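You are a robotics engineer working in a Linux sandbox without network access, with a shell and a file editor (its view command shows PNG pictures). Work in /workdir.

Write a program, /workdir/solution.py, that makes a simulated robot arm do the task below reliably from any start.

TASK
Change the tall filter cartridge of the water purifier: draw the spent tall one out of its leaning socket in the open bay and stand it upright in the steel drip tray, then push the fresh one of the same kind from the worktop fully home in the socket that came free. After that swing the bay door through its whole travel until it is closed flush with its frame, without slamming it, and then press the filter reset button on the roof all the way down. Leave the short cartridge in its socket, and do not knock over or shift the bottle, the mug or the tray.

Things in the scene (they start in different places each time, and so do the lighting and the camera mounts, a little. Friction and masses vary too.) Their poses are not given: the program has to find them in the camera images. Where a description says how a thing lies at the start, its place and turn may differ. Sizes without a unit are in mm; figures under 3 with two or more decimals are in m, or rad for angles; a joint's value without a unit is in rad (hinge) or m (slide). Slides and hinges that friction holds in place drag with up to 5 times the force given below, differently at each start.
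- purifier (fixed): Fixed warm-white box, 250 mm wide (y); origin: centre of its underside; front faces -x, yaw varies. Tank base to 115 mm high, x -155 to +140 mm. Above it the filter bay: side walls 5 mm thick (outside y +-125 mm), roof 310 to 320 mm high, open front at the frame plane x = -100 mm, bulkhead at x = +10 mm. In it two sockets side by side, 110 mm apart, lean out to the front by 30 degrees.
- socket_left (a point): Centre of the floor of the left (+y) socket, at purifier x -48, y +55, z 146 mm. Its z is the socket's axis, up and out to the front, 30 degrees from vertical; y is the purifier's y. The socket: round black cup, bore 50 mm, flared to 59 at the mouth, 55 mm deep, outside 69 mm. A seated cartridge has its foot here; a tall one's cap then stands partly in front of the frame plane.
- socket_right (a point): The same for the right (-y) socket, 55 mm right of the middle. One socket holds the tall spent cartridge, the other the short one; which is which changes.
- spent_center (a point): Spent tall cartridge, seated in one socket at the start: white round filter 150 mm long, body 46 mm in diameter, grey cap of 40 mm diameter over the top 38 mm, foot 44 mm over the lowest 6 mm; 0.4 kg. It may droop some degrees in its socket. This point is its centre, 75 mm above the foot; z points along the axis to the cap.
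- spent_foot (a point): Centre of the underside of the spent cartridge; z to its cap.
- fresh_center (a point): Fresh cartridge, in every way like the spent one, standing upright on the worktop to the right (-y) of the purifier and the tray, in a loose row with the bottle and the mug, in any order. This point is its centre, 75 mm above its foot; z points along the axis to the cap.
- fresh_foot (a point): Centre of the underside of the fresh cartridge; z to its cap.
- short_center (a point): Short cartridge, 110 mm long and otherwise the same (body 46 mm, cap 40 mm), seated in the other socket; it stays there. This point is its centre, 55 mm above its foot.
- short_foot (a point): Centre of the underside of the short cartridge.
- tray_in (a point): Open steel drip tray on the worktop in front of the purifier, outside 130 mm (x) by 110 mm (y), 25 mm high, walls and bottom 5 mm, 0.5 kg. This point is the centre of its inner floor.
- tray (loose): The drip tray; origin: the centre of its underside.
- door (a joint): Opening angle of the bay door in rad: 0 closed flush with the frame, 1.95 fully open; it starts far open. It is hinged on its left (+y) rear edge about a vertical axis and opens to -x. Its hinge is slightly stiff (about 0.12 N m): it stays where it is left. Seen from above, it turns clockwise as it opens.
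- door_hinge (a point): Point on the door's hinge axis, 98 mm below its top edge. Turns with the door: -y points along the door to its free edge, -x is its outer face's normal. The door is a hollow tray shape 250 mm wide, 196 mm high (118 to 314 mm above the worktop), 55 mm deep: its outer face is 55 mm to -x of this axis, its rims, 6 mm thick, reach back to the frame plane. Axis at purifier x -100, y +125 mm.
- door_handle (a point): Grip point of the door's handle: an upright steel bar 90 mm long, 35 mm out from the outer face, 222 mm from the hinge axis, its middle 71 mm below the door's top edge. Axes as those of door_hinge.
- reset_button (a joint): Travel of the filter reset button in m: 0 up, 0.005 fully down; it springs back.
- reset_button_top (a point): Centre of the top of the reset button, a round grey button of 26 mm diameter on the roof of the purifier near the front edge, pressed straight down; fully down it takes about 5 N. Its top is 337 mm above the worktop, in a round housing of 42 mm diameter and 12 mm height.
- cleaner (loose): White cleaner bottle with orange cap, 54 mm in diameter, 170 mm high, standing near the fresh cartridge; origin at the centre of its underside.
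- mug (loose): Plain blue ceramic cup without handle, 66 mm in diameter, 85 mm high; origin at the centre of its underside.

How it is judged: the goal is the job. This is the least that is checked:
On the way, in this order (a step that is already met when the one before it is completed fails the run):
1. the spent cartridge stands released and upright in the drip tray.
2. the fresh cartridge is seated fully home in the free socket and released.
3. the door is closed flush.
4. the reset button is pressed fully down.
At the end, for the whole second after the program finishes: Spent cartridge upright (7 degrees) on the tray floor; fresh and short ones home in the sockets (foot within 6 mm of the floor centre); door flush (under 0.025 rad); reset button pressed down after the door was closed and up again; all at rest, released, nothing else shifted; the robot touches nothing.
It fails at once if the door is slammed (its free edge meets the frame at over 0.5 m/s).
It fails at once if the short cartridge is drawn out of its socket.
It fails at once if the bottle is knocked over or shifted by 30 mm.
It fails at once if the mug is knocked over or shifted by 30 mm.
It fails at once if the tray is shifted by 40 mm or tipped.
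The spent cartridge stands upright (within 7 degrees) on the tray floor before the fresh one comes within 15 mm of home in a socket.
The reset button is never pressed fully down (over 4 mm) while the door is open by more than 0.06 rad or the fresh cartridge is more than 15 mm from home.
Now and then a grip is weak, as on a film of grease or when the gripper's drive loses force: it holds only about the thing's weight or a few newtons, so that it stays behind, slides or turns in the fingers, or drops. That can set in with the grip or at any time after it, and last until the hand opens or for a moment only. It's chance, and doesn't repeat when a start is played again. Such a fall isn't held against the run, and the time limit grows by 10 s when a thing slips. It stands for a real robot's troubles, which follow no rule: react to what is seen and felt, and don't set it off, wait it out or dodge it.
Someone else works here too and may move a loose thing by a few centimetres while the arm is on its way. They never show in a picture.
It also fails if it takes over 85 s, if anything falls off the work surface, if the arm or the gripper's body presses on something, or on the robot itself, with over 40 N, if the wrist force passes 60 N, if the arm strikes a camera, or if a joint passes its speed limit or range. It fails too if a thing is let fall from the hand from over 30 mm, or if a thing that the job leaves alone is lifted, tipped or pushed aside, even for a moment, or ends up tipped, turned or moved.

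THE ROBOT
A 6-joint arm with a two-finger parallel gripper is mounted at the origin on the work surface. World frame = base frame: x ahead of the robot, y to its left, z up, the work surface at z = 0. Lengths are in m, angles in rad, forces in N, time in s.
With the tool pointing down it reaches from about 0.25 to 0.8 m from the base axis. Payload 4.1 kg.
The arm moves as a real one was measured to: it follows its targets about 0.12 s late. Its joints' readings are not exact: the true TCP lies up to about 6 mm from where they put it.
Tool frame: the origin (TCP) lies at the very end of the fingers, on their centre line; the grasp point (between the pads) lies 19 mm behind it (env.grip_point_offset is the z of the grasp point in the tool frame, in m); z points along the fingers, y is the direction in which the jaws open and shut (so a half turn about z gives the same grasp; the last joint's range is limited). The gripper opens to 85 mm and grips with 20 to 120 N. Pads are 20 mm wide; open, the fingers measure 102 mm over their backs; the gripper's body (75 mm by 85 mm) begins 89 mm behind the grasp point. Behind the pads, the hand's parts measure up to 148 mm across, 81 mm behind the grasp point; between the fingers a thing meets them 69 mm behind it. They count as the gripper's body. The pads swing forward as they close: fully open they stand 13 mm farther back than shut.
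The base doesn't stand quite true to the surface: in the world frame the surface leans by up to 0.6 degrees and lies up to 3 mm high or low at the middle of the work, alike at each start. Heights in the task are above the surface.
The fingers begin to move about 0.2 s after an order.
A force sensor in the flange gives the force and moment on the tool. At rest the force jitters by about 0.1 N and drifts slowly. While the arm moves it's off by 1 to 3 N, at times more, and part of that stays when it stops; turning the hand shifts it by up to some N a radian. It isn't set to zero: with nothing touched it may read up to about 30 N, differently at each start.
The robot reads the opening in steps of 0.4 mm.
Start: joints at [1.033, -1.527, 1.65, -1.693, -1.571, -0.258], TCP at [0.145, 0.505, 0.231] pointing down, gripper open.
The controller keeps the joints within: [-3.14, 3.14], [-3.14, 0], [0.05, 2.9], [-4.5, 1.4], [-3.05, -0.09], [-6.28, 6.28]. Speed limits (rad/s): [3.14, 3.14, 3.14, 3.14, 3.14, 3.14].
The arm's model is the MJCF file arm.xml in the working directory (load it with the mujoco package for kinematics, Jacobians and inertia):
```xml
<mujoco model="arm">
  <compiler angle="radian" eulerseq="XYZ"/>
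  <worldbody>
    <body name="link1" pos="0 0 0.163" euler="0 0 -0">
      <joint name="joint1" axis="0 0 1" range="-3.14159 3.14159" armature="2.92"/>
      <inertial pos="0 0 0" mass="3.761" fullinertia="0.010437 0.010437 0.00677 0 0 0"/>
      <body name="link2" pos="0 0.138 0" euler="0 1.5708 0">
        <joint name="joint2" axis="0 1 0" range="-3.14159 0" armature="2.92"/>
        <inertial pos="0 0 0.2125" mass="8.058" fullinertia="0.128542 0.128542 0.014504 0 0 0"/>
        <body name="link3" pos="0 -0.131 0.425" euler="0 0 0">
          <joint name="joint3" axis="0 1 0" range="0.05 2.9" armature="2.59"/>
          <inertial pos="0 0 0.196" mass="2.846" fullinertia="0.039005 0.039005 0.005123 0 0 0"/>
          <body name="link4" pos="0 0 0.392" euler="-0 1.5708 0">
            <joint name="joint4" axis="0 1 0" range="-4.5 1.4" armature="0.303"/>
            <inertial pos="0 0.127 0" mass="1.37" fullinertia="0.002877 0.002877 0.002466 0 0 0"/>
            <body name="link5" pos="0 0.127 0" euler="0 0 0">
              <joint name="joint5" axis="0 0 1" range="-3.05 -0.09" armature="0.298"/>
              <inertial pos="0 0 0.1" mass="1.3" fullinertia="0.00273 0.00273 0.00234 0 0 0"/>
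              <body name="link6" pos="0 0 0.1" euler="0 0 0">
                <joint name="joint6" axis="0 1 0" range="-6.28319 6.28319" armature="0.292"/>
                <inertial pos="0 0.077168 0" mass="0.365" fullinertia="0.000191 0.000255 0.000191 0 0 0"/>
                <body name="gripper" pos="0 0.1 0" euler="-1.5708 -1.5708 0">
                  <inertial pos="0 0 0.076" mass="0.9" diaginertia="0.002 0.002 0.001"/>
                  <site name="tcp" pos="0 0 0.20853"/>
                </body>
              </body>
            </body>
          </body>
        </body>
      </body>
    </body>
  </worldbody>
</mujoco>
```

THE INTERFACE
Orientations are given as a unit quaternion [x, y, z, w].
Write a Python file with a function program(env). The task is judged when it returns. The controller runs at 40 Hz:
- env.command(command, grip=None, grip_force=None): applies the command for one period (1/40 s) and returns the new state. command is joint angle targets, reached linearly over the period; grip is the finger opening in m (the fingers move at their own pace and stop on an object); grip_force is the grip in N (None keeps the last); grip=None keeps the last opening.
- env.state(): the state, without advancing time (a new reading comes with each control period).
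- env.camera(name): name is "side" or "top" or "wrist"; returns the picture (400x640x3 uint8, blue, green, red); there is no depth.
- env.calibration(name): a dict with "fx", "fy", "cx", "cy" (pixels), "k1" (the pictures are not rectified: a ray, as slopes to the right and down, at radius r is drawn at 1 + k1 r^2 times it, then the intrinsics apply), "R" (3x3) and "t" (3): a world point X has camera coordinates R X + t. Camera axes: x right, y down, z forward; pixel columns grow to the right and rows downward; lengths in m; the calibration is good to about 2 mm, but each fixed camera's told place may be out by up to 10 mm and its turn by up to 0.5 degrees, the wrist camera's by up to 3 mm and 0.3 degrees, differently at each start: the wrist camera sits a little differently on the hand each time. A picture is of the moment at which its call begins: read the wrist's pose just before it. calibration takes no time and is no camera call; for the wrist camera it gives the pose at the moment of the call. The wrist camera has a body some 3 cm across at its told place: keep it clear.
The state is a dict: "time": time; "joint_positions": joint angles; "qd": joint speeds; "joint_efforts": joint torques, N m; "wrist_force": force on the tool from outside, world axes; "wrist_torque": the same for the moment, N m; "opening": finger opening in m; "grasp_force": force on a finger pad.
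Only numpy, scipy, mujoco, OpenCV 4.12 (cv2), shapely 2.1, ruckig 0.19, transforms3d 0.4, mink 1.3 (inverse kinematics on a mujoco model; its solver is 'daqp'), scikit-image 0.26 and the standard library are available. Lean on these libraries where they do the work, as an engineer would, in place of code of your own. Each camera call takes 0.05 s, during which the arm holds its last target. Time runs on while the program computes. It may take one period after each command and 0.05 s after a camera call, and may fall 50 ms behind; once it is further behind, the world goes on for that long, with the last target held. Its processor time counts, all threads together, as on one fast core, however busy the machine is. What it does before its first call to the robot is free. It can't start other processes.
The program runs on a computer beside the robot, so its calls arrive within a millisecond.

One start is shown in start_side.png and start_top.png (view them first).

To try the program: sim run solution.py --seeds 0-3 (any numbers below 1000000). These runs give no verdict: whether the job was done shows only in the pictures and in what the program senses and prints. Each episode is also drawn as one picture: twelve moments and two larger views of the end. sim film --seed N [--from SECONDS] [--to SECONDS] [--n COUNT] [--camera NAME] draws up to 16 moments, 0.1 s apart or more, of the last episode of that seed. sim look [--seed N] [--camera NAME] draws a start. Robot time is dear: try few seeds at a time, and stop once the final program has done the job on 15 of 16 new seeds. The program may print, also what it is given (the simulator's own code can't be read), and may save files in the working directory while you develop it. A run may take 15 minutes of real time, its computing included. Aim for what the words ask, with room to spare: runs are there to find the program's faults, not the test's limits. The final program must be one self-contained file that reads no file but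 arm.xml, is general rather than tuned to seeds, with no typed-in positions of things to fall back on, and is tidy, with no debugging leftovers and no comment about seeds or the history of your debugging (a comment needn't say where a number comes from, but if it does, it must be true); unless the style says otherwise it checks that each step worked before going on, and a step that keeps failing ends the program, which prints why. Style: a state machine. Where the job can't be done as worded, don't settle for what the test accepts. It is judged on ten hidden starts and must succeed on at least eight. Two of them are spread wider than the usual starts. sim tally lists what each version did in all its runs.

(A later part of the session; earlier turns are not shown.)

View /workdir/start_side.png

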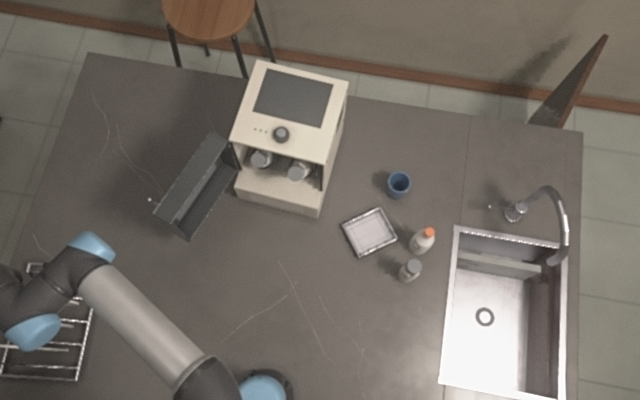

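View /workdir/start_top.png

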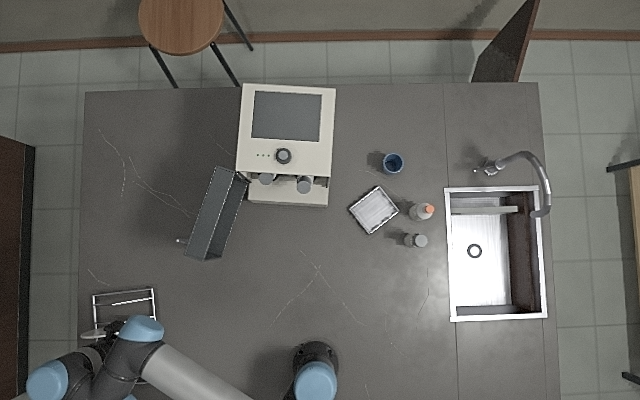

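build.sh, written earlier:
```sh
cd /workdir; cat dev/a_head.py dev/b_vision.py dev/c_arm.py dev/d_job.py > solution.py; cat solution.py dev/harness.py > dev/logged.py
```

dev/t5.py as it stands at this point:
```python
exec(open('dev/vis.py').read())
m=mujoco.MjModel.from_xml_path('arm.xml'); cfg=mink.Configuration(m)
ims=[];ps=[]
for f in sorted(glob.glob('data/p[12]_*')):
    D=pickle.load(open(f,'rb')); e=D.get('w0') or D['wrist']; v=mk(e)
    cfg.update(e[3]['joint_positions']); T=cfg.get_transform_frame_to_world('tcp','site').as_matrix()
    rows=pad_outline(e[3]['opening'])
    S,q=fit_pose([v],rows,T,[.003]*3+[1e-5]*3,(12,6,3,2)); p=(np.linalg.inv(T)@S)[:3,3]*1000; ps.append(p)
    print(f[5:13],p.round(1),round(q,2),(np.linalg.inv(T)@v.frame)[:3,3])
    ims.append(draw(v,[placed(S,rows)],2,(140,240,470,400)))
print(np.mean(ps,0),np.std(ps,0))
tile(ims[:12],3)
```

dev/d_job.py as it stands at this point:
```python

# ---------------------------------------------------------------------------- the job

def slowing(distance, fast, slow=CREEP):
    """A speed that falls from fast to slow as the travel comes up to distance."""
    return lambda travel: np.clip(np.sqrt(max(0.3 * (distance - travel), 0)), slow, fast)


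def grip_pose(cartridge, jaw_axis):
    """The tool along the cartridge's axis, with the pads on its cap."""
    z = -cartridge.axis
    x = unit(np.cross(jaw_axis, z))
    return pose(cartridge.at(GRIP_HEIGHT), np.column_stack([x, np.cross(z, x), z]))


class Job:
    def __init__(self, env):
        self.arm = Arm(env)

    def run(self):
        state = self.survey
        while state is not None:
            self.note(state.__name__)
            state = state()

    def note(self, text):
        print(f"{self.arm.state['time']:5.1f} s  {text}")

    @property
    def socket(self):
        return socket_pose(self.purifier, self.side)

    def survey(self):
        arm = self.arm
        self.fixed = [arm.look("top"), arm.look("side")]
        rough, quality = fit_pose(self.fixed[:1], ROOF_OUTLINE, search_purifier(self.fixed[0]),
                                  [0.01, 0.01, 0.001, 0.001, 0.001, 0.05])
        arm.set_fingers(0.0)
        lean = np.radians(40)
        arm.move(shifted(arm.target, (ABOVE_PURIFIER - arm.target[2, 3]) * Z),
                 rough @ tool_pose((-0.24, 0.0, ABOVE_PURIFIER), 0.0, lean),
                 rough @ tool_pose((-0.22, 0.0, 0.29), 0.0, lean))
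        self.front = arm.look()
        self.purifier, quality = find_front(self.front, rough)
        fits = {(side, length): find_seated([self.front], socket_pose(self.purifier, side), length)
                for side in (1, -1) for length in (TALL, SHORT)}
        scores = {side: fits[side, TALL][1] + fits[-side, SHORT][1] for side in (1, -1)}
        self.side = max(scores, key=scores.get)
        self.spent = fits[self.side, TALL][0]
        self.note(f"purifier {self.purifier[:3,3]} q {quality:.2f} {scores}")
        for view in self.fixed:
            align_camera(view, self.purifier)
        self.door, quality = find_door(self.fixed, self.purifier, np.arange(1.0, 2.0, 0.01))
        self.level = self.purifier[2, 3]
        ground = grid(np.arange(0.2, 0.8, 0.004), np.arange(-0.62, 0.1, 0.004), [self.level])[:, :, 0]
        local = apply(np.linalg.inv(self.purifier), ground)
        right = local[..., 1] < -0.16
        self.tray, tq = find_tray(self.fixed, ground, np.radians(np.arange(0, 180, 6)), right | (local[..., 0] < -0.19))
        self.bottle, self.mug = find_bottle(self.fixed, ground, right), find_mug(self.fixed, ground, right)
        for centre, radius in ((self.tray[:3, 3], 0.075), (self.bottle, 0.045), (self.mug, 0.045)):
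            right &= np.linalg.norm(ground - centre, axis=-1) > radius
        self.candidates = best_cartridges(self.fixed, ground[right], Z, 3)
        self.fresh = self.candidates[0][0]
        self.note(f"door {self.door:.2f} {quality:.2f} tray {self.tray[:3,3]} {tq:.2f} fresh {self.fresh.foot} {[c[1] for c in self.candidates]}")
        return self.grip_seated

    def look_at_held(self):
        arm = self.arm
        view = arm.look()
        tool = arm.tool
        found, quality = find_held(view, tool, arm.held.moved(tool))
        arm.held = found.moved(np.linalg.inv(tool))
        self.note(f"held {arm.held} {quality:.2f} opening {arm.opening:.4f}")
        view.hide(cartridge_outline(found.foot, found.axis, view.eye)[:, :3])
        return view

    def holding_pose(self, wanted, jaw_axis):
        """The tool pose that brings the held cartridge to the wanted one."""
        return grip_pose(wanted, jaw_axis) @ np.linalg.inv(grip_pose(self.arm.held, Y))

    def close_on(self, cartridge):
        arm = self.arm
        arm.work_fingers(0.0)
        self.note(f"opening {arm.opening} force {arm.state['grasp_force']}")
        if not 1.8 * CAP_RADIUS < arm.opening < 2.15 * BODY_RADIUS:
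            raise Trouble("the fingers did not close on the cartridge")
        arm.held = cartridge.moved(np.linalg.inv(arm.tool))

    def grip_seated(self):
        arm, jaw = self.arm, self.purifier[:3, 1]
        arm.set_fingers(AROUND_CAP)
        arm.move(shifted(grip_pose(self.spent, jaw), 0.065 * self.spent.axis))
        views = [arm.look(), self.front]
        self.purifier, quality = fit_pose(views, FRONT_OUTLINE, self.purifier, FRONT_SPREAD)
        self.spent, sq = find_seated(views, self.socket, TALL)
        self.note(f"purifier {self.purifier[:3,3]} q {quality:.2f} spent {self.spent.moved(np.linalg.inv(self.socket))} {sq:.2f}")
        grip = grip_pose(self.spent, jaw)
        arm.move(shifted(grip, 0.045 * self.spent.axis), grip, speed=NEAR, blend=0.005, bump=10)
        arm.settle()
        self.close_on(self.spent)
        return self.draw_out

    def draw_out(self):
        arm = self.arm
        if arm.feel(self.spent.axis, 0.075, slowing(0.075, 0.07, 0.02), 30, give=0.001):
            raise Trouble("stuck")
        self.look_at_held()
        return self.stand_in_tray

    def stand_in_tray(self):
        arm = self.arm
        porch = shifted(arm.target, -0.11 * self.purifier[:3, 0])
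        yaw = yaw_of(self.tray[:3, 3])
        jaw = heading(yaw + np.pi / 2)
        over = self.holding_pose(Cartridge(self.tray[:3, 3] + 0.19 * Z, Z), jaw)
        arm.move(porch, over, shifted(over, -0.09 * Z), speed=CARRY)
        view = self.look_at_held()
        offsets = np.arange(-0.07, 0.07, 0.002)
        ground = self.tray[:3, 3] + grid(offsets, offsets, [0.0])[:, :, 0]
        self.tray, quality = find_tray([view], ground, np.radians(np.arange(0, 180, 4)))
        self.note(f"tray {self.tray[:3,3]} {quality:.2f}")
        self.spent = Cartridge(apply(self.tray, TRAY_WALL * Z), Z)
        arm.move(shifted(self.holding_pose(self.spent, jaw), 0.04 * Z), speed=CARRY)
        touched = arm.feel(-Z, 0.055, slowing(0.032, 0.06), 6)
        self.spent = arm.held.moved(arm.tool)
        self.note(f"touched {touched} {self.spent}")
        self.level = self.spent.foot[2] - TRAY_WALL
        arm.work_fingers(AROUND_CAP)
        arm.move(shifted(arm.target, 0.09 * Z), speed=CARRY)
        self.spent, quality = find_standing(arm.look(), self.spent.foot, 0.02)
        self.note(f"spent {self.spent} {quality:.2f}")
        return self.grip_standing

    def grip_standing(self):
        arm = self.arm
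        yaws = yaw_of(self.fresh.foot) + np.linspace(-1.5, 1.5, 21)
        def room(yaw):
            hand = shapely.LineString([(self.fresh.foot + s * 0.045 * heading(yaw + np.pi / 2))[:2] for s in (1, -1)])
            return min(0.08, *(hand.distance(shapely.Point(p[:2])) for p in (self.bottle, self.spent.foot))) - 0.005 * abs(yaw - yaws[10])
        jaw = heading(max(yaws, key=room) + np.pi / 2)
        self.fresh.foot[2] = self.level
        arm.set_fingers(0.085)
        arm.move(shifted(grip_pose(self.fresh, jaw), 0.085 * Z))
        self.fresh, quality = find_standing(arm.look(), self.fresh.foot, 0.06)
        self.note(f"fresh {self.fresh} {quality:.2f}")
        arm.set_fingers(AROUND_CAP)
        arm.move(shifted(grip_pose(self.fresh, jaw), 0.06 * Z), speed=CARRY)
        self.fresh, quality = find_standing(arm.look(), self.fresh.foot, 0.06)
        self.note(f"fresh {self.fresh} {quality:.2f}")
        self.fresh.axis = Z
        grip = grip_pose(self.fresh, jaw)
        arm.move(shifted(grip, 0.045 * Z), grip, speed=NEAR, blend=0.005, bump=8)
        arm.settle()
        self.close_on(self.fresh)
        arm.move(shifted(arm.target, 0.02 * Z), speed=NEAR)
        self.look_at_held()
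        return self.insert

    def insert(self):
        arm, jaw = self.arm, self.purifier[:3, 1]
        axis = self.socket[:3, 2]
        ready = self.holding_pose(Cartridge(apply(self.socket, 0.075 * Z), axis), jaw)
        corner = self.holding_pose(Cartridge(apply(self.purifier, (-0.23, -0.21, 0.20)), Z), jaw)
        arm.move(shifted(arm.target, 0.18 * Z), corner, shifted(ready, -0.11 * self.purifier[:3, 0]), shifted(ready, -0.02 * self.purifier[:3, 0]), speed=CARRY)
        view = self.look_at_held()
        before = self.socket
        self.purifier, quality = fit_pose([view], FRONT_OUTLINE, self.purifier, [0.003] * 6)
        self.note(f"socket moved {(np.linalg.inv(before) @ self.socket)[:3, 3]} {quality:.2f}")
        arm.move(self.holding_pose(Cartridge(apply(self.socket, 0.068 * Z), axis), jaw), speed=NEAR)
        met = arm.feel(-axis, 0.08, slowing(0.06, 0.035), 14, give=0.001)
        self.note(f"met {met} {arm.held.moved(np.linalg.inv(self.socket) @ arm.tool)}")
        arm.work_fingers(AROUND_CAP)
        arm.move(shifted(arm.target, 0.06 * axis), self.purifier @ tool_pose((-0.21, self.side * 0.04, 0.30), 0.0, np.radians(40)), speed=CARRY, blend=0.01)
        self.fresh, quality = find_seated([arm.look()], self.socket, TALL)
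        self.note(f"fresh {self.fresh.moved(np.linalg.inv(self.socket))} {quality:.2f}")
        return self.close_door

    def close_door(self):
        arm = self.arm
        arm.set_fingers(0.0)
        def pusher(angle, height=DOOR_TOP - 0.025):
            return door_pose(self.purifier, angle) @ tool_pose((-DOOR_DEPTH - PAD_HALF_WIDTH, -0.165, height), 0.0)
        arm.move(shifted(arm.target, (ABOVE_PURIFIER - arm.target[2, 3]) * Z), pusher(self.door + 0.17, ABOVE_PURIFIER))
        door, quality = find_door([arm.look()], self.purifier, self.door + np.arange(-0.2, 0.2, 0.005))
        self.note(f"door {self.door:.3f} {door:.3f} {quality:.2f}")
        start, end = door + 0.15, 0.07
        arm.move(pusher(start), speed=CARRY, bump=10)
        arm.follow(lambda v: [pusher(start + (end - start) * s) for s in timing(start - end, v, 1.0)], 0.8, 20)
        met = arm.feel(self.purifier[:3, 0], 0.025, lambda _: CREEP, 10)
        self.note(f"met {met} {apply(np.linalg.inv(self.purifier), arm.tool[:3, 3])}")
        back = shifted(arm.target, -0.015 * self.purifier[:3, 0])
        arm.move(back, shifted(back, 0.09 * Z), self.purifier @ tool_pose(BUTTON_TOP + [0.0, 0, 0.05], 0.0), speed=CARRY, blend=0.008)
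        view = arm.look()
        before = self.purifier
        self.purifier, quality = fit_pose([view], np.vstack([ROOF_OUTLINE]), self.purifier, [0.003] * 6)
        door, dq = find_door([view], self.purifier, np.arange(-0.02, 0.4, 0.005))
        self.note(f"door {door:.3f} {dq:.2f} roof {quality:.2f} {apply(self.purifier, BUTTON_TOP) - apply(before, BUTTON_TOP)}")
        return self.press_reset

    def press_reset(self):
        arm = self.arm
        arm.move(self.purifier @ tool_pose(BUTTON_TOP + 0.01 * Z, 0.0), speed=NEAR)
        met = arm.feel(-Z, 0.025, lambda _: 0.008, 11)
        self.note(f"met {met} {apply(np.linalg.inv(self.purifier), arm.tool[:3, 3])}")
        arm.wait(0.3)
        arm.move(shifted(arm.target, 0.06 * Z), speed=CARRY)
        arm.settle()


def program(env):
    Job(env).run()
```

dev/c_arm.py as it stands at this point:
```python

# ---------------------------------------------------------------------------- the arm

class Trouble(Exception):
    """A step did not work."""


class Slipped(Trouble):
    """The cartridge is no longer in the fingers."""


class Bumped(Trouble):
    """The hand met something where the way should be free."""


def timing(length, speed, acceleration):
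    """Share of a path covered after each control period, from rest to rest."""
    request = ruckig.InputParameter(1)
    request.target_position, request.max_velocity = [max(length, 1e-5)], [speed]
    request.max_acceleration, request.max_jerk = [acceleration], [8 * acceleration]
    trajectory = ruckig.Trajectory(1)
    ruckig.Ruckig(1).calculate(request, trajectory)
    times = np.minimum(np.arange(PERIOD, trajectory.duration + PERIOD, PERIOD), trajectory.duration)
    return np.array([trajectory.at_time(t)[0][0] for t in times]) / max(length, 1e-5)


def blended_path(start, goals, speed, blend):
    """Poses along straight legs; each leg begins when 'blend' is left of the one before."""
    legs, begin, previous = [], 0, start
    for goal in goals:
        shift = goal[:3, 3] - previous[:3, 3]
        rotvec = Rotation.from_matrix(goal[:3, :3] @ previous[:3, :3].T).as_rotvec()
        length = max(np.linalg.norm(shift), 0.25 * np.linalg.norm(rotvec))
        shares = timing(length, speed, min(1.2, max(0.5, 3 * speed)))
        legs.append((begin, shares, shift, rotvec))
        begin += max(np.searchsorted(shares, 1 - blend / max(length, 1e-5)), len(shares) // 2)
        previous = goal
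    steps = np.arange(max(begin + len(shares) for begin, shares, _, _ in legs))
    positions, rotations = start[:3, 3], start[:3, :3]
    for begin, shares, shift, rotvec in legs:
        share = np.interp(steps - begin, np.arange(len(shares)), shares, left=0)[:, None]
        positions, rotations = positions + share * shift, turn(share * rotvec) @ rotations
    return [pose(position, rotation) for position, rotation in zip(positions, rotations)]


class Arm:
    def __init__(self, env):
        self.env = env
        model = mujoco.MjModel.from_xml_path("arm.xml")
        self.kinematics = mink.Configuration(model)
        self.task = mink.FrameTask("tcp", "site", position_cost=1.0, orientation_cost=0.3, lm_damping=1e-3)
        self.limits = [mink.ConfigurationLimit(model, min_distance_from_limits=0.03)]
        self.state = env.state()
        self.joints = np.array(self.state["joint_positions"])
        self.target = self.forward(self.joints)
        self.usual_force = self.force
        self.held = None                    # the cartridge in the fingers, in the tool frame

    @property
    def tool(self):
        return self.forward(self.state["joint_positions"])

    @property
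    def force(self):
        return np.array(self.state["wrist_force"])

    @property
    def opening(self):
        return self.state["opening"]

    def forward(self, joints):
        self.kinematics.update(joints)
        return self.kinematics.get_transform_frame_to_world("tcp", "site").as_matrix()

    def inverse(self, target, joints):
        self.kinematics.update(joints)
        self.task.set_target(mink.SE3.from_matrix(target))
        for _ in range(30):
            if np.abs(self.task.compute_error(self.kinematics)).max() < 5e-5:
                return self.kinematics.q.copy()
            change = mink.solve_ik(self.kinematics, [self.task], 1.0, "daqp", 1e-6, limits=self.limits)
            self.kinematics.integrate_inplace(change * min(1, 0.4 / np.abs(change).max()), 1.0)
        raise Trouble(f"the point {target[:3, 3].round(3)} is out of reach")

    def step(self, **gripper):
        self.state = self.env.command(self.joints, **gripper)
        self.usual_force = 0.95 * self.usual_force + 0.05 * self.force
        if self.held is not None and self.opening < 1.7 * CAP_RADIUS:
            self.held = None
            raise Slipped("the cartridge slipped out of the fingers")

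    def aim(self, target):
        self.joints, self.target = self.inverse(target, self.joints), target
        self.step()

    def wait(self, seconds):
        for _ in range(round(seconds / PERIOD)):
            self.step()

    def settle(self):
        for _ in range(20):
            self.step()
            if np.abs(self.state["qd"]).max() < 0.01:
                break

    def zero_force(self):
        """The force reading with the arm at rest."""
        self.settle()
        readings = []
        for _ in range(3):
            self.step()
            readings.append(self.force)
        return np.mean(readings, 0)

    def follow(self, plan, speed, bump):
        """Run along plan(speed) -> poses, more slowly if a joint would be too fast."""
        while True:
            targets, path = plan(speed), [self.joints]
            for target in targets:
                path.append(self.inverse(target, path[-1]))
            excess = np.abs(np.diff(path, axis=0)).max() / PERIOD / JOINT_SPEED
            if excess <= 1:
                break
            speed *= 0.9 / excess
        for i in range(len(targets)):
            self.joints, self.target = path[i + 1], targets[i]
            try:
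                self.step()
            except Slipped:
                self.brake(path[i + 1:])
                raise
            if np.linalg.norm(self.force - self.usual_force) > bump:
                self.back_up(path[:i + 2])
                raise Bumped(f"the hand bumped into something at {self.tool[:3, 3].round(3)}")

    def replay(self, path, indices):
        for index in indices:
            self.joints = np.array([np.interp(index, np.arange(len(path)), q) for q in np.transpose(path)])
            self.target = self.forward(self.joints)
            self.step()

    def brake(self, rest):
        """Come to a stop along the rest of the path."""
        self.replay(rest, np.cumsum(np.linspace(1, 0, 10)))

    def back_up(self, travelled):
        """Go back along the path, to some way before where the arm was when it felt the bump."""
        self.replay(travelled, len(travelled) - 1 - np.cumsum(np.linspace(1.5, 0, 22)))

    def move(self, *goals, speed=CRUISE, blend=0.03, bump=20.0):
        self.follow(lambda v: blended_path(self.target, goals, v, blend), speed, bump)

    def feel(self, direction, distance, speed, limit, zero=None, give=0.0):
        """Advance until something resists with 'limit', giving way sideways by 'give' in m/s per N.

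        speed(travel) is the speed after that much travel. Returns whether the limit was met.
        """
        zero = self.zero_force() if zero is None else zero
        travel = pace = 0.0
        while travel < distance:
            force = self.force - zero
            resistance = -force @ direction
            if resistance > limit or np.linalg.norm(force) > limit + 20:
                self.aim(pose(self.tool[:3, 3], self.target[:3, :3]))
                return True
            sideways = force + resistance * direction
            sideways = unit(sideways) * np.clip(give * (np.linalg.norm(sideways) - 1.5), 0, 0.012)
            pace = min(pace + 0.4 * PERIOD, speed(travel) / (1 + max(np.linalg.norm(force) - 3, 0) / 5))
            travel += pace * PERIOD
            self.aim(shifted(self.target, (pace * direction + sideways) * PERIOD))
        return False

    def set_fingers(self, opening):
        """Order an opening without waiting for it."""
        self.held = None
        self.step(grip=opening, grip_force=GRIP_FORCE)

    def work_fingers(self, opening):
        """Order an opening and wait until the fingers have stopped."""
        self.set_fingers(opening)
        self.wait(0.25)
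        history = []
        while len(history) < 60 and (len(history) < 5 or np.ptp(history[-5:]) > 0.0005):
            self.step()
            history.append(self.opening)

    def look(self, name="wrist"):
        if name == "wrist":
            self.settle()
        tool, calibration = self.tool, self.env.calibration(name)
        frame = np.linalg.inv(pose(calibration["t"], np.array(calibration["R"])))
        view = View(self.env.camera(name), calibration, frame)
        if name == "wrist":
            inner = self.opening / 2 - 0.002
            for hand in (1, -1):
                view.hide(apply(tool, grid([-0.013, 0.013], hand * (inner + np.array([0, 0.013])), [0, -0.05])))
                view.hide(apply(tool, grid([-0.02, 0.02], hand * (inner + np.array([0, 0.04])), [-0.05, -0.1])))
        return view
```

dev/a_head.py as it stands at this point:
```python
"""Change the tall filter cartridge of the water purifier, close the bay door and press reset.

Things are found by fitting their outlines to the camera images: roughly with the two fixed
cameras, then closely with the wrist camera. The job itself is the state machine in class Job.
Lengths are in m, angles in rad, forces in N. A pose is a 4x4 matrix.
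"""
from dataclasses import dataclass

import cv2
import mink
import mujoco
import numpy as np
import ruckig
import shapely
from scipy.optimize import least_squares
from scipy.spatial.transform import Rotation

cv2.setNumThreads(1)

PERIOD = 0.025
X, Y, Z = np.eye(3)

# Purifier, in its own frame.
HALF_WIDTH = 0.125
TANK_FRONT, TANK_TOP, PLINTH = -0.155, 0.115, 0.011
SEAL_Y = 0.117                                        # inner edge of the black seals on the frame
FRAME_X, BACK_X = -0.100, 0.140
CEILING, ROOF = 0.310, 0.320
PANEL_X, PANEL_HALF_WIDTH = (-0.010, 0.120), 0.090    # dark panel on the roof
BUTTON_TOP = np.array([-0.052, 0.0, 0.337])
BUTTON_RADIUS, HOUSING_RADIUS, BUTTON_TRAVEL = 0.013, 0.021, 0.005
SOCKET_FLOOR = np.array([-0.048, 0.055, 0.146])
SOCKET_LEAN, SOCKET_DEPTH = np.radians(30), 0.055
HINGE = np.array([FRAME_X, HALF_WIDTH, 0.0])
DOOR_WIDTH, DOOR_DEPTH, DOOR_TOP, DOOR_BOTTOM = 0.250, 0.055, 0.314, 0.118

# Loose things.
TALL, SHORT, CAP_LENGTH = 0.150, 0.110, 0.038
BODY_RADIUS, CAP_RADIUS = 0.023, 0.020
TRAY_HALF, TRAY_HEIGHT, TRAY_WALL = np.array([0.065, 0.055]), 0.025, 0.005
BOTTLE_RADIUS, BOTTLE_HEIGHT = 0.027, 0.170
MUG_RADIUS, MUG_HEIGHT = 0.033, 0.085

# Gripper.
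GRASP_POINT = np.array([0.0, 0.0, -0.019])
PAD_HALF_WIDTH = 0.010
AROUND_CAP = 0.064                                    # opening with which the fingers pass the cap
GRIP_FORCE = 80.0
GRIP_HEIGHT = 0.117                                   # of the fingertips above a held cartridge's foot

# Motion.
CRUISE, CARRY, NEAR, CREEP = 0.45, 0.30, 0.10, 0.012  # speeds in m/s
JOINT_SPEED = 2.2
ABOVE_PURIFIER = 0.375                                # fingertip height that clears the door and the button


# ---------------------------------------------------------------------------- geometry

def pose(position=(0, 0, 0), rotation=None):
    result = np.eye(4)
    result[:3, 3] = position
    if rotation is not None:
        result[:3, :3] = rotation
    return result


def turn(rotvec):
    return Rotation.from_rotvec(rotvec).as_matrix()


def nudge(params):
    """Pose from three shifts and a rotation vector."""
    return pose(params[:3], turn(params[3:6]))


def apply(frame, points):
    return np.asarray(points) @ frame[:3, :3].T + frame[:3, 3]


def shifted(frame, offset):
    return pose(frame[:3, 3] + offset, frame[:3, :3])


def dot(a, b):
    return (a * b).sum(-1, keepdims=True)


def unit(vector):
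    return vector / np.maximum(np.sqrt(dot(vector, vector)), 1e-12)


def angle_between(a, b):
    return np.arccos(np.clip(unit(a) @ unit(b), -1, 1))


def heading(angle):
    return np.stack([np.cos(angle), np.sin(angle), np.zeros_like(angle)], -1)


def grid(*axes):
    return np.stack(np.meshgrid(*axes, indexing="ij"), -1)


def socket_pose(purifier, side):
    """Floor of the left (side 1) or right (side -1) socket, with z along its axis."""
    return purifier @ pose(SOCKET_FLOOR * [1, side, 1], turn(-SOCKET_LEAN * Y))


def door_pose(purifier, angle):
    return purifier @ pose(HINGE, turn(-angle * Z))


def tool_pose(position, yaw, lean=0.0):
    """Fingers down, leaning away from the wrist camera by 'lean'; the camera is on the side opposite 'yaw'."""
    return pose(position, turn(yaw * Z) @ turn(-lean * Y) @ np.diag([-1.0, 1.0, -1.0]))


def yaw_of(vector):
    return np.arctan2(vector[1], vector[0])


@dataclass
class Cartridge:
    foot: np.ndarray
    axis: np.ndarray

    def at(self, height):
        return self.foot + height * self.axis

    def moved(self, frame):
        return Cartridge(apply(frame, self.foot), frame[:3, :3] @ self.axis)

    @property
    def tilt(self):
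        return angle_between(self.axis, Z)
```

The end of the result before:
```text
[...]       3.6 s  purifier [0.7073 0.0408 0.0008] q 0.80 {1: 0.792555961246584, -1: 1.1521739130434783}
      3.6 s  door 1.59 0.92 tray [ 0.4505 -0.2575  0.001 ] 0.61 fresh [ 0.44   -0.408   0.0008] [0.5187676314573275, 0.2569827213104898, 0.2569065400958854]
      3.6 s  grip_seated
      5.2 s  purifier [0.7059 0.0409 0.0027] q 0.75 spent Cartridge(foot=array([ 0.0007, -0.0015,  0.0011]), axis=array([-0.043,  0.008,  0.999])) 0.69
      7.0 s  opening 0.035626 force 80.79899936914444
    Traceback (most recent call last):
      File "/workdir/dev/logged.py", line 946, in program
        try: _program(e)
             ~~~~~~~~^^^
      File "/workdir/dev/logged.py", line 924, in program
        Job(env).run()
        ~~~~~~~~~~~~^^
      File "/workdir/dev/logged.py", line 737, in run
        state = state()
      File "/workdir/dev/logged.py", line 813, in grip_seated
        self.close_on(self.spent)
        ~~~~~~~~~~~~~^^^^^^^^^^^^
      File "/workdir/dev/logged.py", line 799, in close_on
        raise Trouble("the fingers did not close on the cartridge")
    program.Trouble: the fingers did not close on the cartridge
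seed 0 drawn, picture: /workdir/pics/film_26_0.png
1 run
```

```bash
cd /workdir; wc -l dev/[a-d]_*.py; cat > dev/tr.py <<'E'
import sys
exec(open('dev/vis.py').read())
log,pics=pickle.load(open(f'data/r_{sys.argv[1]}.pkl','rb'))
m=mujoco.MjModel.from_xml_path('arm.xml'); cfg=mink.Configuration(m)
def fk(q): cfg.update(q); return cfg.get_transform_frame_to_world('tcp','site').as_matrix()
if len(sys.argv)>2:
    a,b=map(float,sys.argv[2:4]); n=int(sys.argv[4]) if len(sys.argv)>4 else 2; f0=None
    for q,g,s in [l for l in log if a<=l[2]['time']<=b][::n]:
        if f0 is None: f0=s['wrist_force']; t0=s['wrist_torque']
        T=fk(s['joint_positions']); print('%.3f'%s['time'],(T[:3,3]*1000).round(1),((fk(q)-T)[:3,3]*1000).round(1),'F',(s['wrist_force']-f0).round(1),'M',(s['wrist_torque']-t0).round(2),g,'%.1f %.1f'%(s['opening']*1000,s['grasp_force']))
else:
    ims=[]
    for k,im,n,s in pics[2:]:
        im=im.copy(); cv2.putText(im,'%s %.1f'%(n,s['time']),(5,20),0,.7,(0,255,255),2); ims.append(im)
    tile(ims,3)
E
python dev/tr.py 77971 5.8 7.2
```

View /workdir/pics/film_26_0.png

```text
  136 dev/a_head.py
  378 dev/b_vision.py
  199 dev/c_arm.py
  211 dev/d_job.py
  924 total
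5.817 [567.6   3.5 287. ] [ 3.7 -0.8 -4.9] F [0. 0. 0.] M [0. 0. 0.] 0.064 64.1 0.0
5.867 [569.4   3.  285. ] [ 4.2 -0.6 -6.6] F [-0.1 -0.3  0.3] M [-0.02  0.01  0.02] 0.064 64.1 0.0
5.917 [571.4   2.8 282.1] [ 4.8 -0.8 -7.9] F [ 0.  -0.3  0.3] M [-0.    0.02  0.02] 0.064 64.1 0.0
5.967 [573.6   2.4 278.6] [ 5.2 -0.7 -8.6] F [ 0.2 -0.2  0.9] M [-0.01  0.03  0.01] 0.064 64.1 0.0
6.017 [576.    2.  274.7] [ 5.4 -0.8 -9. ] F [-0.6  0.6 -0.1] M [0.01 0.06 0.01] 0.064 64.1 0.0
6.067 [578.6   1.7 270.5] [ 5.5 -0.8 -9. ] F [-0.2  0.7  0.2] M [0.01 0.04 0.02] 0.064 64.1 0.0
6.117 [581.1   1.3 266.3] [ 5.4 -0.8 -8.9] F [-0.5  0.3 -0.5] M [-0.    0.02  0.02] 0.064 64.1 0.0
6.167 [583.7   0.9 262.1] [ 4.9 -0.7 -8.1] F [-0.8 -0.1  0.1] M [0.   0.04 0.03] 0.064 64.1 0.0
6.217 [586.    0.6 258.2] [ 4.1 -0.6 -6.6] F [-0.3 -1.1 -0.4] M [-0.01  0.05  0.02] 0.064 64.1 0.0
6.267 [588.    0.3 254.9] [ 2.9 -0.4 -4.6] F [-0.7 -0.5 -0.9] M [0.01 0.05 0.03] 0.064 64.1 0.0
6.317 [589.4   0.1 252.5] [ 1.8 -0.2 -2.6] F [-0.5 -0.2 -0.5] M [-0.    0.03  0.01] 0.064 64.1 0.0
6.367 [590.4  -0.  250.9] [ 0.9 -0.1 -1.1] F [-0.2 -0.1 -0.7] M [-0.    0.04  0.03] 0.064 64.1 0.0
6.417 [590.9  -0.1 250.2] [ 0.4 -0.1 -0.4] F [-0.4  0.2 -0.8] M [0.   0.03 0.02] 0.064 64.1 0.0
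6.467 [591.1  -0.1 249.9] [ 0.2 -0.  -0.1] F [-0.6  0.1 -0.2] M [0.   0.04 0.02] 0.064 64.1 0.0
6.517 [591.2  -0.1 249.8] [ 0.1 -0.  -0. ] F [-0.4 -0.  -0.3] M [0.01 0.04 0.02] 0.0 64.1 0.0
6.567 [591.3  -0.1 249.8] [ 0.  0. -0.] F [-0.4 -0.2 -0.5] M [0.   0.06 0.02] 0.0 64.1 0.0
6.617 [591.3  -0.1 249.8] [ 0. -0. -0.] F [-0.4  0.5 -0.2] M [-0.    0.04  0.01] 0.0 64.1 0.0
6.667 [591.3  -0.1 249.8] [ 0. -0.  0.] F [-0.4 -0.1 -0.4] M [-0.01  0.03  0.01] 0.0 64.1 0.0
6.717 [591.3  -0.1 249.8] [-0. -0. -0.] F [-0.6 -0.1 -0.4] M [0.01 0.02 0.01] 0.0 61.4 0.0
6.767 [591.3  -0.1 249.8] [-0. -0. -0.] F [-0.3 -0.  -0.3] M [0.01 0.04 0.01] 0.0 54.2 0.0
6.817 [591.3  -0.1 249.8] [ 0. -0.  0.] F [-0.1  0.3 -0.5] M [0.01 0.04 0.02] 0.0 47.0 0.0
6.867 [591.3  -0.2 249.8] [-0.  0. -0.] F [-3.7  6.7  5.2] M [ 1.36 -0.08  0.87] 0.0 39.4 7.1
6.917 [591.6  -0.1 250.8] [-0.3 -0.1 -1. ] F [-6.2  1.6  7.5] M [0.38 0.41 0.19] 0.0 35.6 80.8
6.967 [591.5  -0.1 250.7] [-0.2 -0.1 -0.9] F [-6.1  1.2  7.8] M [0.32 0.32 0.17] 0.0 35.6 80.8
7.017 [591.5  -0.  250.7] [-0.2 -0.1 -0.9] F [-5.8  1.4  7.7] M [0.31 0.31 0.17] 0.0 35.6 80.8
```

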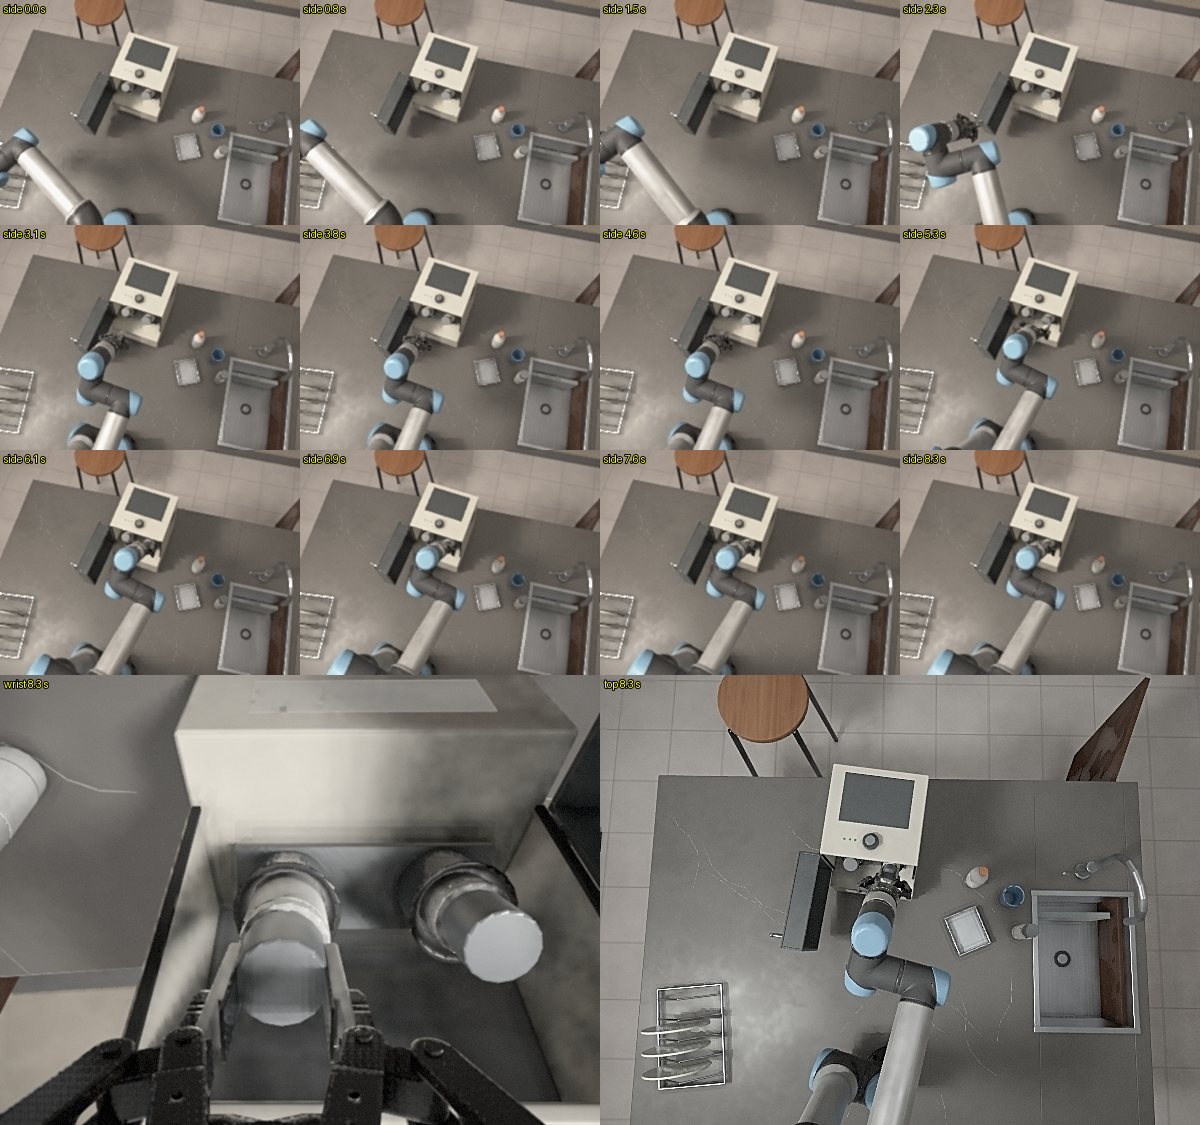

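```bash
cd /workdir; sed -i 's/self.opening < 1.7 \* CAP_RADIUS/self.opening < EMPTY/' dev/c_arm.py
sed -i 's/^GRIP_FORCE = 80.0/GRIP_FORCE = 70.0\nEMPTY = 0.030                                         # below this opening the fingers hold no cartridge/' dev/a_head.py
python - <<'E'
s=open('/workdir/dev/d_job.py').read()
s=s.replace("1.8 * CAP_RADIUS < arm.opening","EMPTY < arm.opening").replace("""        arm.settle()
        self.close_on(self.spent)""","""        self.zero = arm.zero_force() - 4 * Z
        self.close_on(self.spent)""").replace("0.02), 30, give=0.001)","0.02), 30, self.zero, give=0.001)")
open('/workdir/dev/d_job.py','w').write(s)
E
sh dev/build.sh; sim run dev/logged.py --seeds 0; python dev/tr.py 77971
```

View /workdir/data/m.png

```text
seed 0: ran (43.47 s, 1.52 s of it while the program computed)
  peaks (forces smoothed over 0.04 s; joint_speed as a share of its limit): {'wrist_N': 14.85, 'joint_speed': 0.63}
  printed:
    tag 77971
      0.0 s  survey
      3.6 s  purifier [0.7073 0.0408 0.0008] q 0.80 {1: 0.792555961246584, -1: 1.1521739130434783}
      3.6 s  door 1.59 0.92 tray [ 0.4505 -0.2575  0.001 ] 0.61 fresh [ 0.44   -0.408   0.0008] [0.5187676314573275, 0.2569827213104898, 0.2569065400958854]
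      3.6 s  grip_seated
      5.1 s  purifier [0.7058 0.041  0.0027] q 0.78 spent Cartridge(foot=array([ 0.0007, -0.0014,  0.001 ]), axis=array([-0.0429,  0.0077,  0.9991])) 0.68
      7.0 s  opening 0.036005 force 70.575917288661
      7.0 s  draw_out
      8.6 s  held Cartridge(foot=array([0.002 , 0.0012, 0.1208]), axis=array([-0.0235, -0.0027, -0.9997])) 0.60 opening 0.0360
      8.6 s  stand_in_tray
     11.4 s  held Cartridge(foot=array([-0.0029,  0.0015,  0.1164]), axis=array([ 0.0292, -0.0034, -0.9996])) 0.62 opening 0.0360
     11.4 s  tray [ 0.4418 -0.2428  0.0012] 0.57
     13.8 s  touched True Cartridge(foot=array([ 0.4417, -0.2427,  0.0104]), axis=array([ 0.0002, -0.0002,  1.    ]))
     15.2 s  spent Cartridge(foot=array([ 0.437 , -0.2404,  0.0092]), axis=array([-0.0006,  0.0029,  1.    ])) 0.67
     15.2 s  grip_standing
     16.4 s  fresh Cartridge(foot=array([ 0.4386, -0.4122,  0.0043]), axis=array([-0.0007,  0.0016,  1.    ])) 0.77
     17.1 s  fresh Cartridge(foot=array([ 0.4385, -0.4124,  0.0036]), axis=array([0.0002, 0.0023, 1.    ])) 0.79
     18.8 s  opening 0.036005 force 70.86822845041752
     19.5 s  held Cartridge(foot=array([-0.001 ,  0.0003,  0.1238]), axis=array([-0.0128, -0.0027, -0.9999])) 0.80 opening 0.0360
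     19.5 s  insert
     23.1 s  held Cartridge(foot=array([ 0.0013, -0.0002,  0.1166]), axis=array([-0.003 ,  0.0061, -1.    ])) 0.71 opening 0.0360
     23.1 s  socket moved [ 0.0002 -0.0001  0.0002] 0.82
     26.6 s  met True Cartridge(foot=array([-0.0001,  0.    ,  0.0016]), axis=array([-0.0008, -0.0001,  1.    ]))
     28.5 s  fresh Cartridge(foot=array([0.0036, 0.0009, 0.0015]), axis=array([-0.1292, -0.0194,  0.9914])) 0.71
     28.5 s  close_door
     30.9 s  door 1.589 1.570 0.42
     36.3 s  met True [-0.168  -0.0357  0.2888]
     38.2 s  door -0.004 0.91 roof 0.96 [-0.0013 -0.     -0.0034]
     38.2 s  press_reset
     41.0 s  met True [-0.0519  0.0001  0.3355]
seed 0 drawn, picture: /workdir/pics/film_27_0.png
1 run
```

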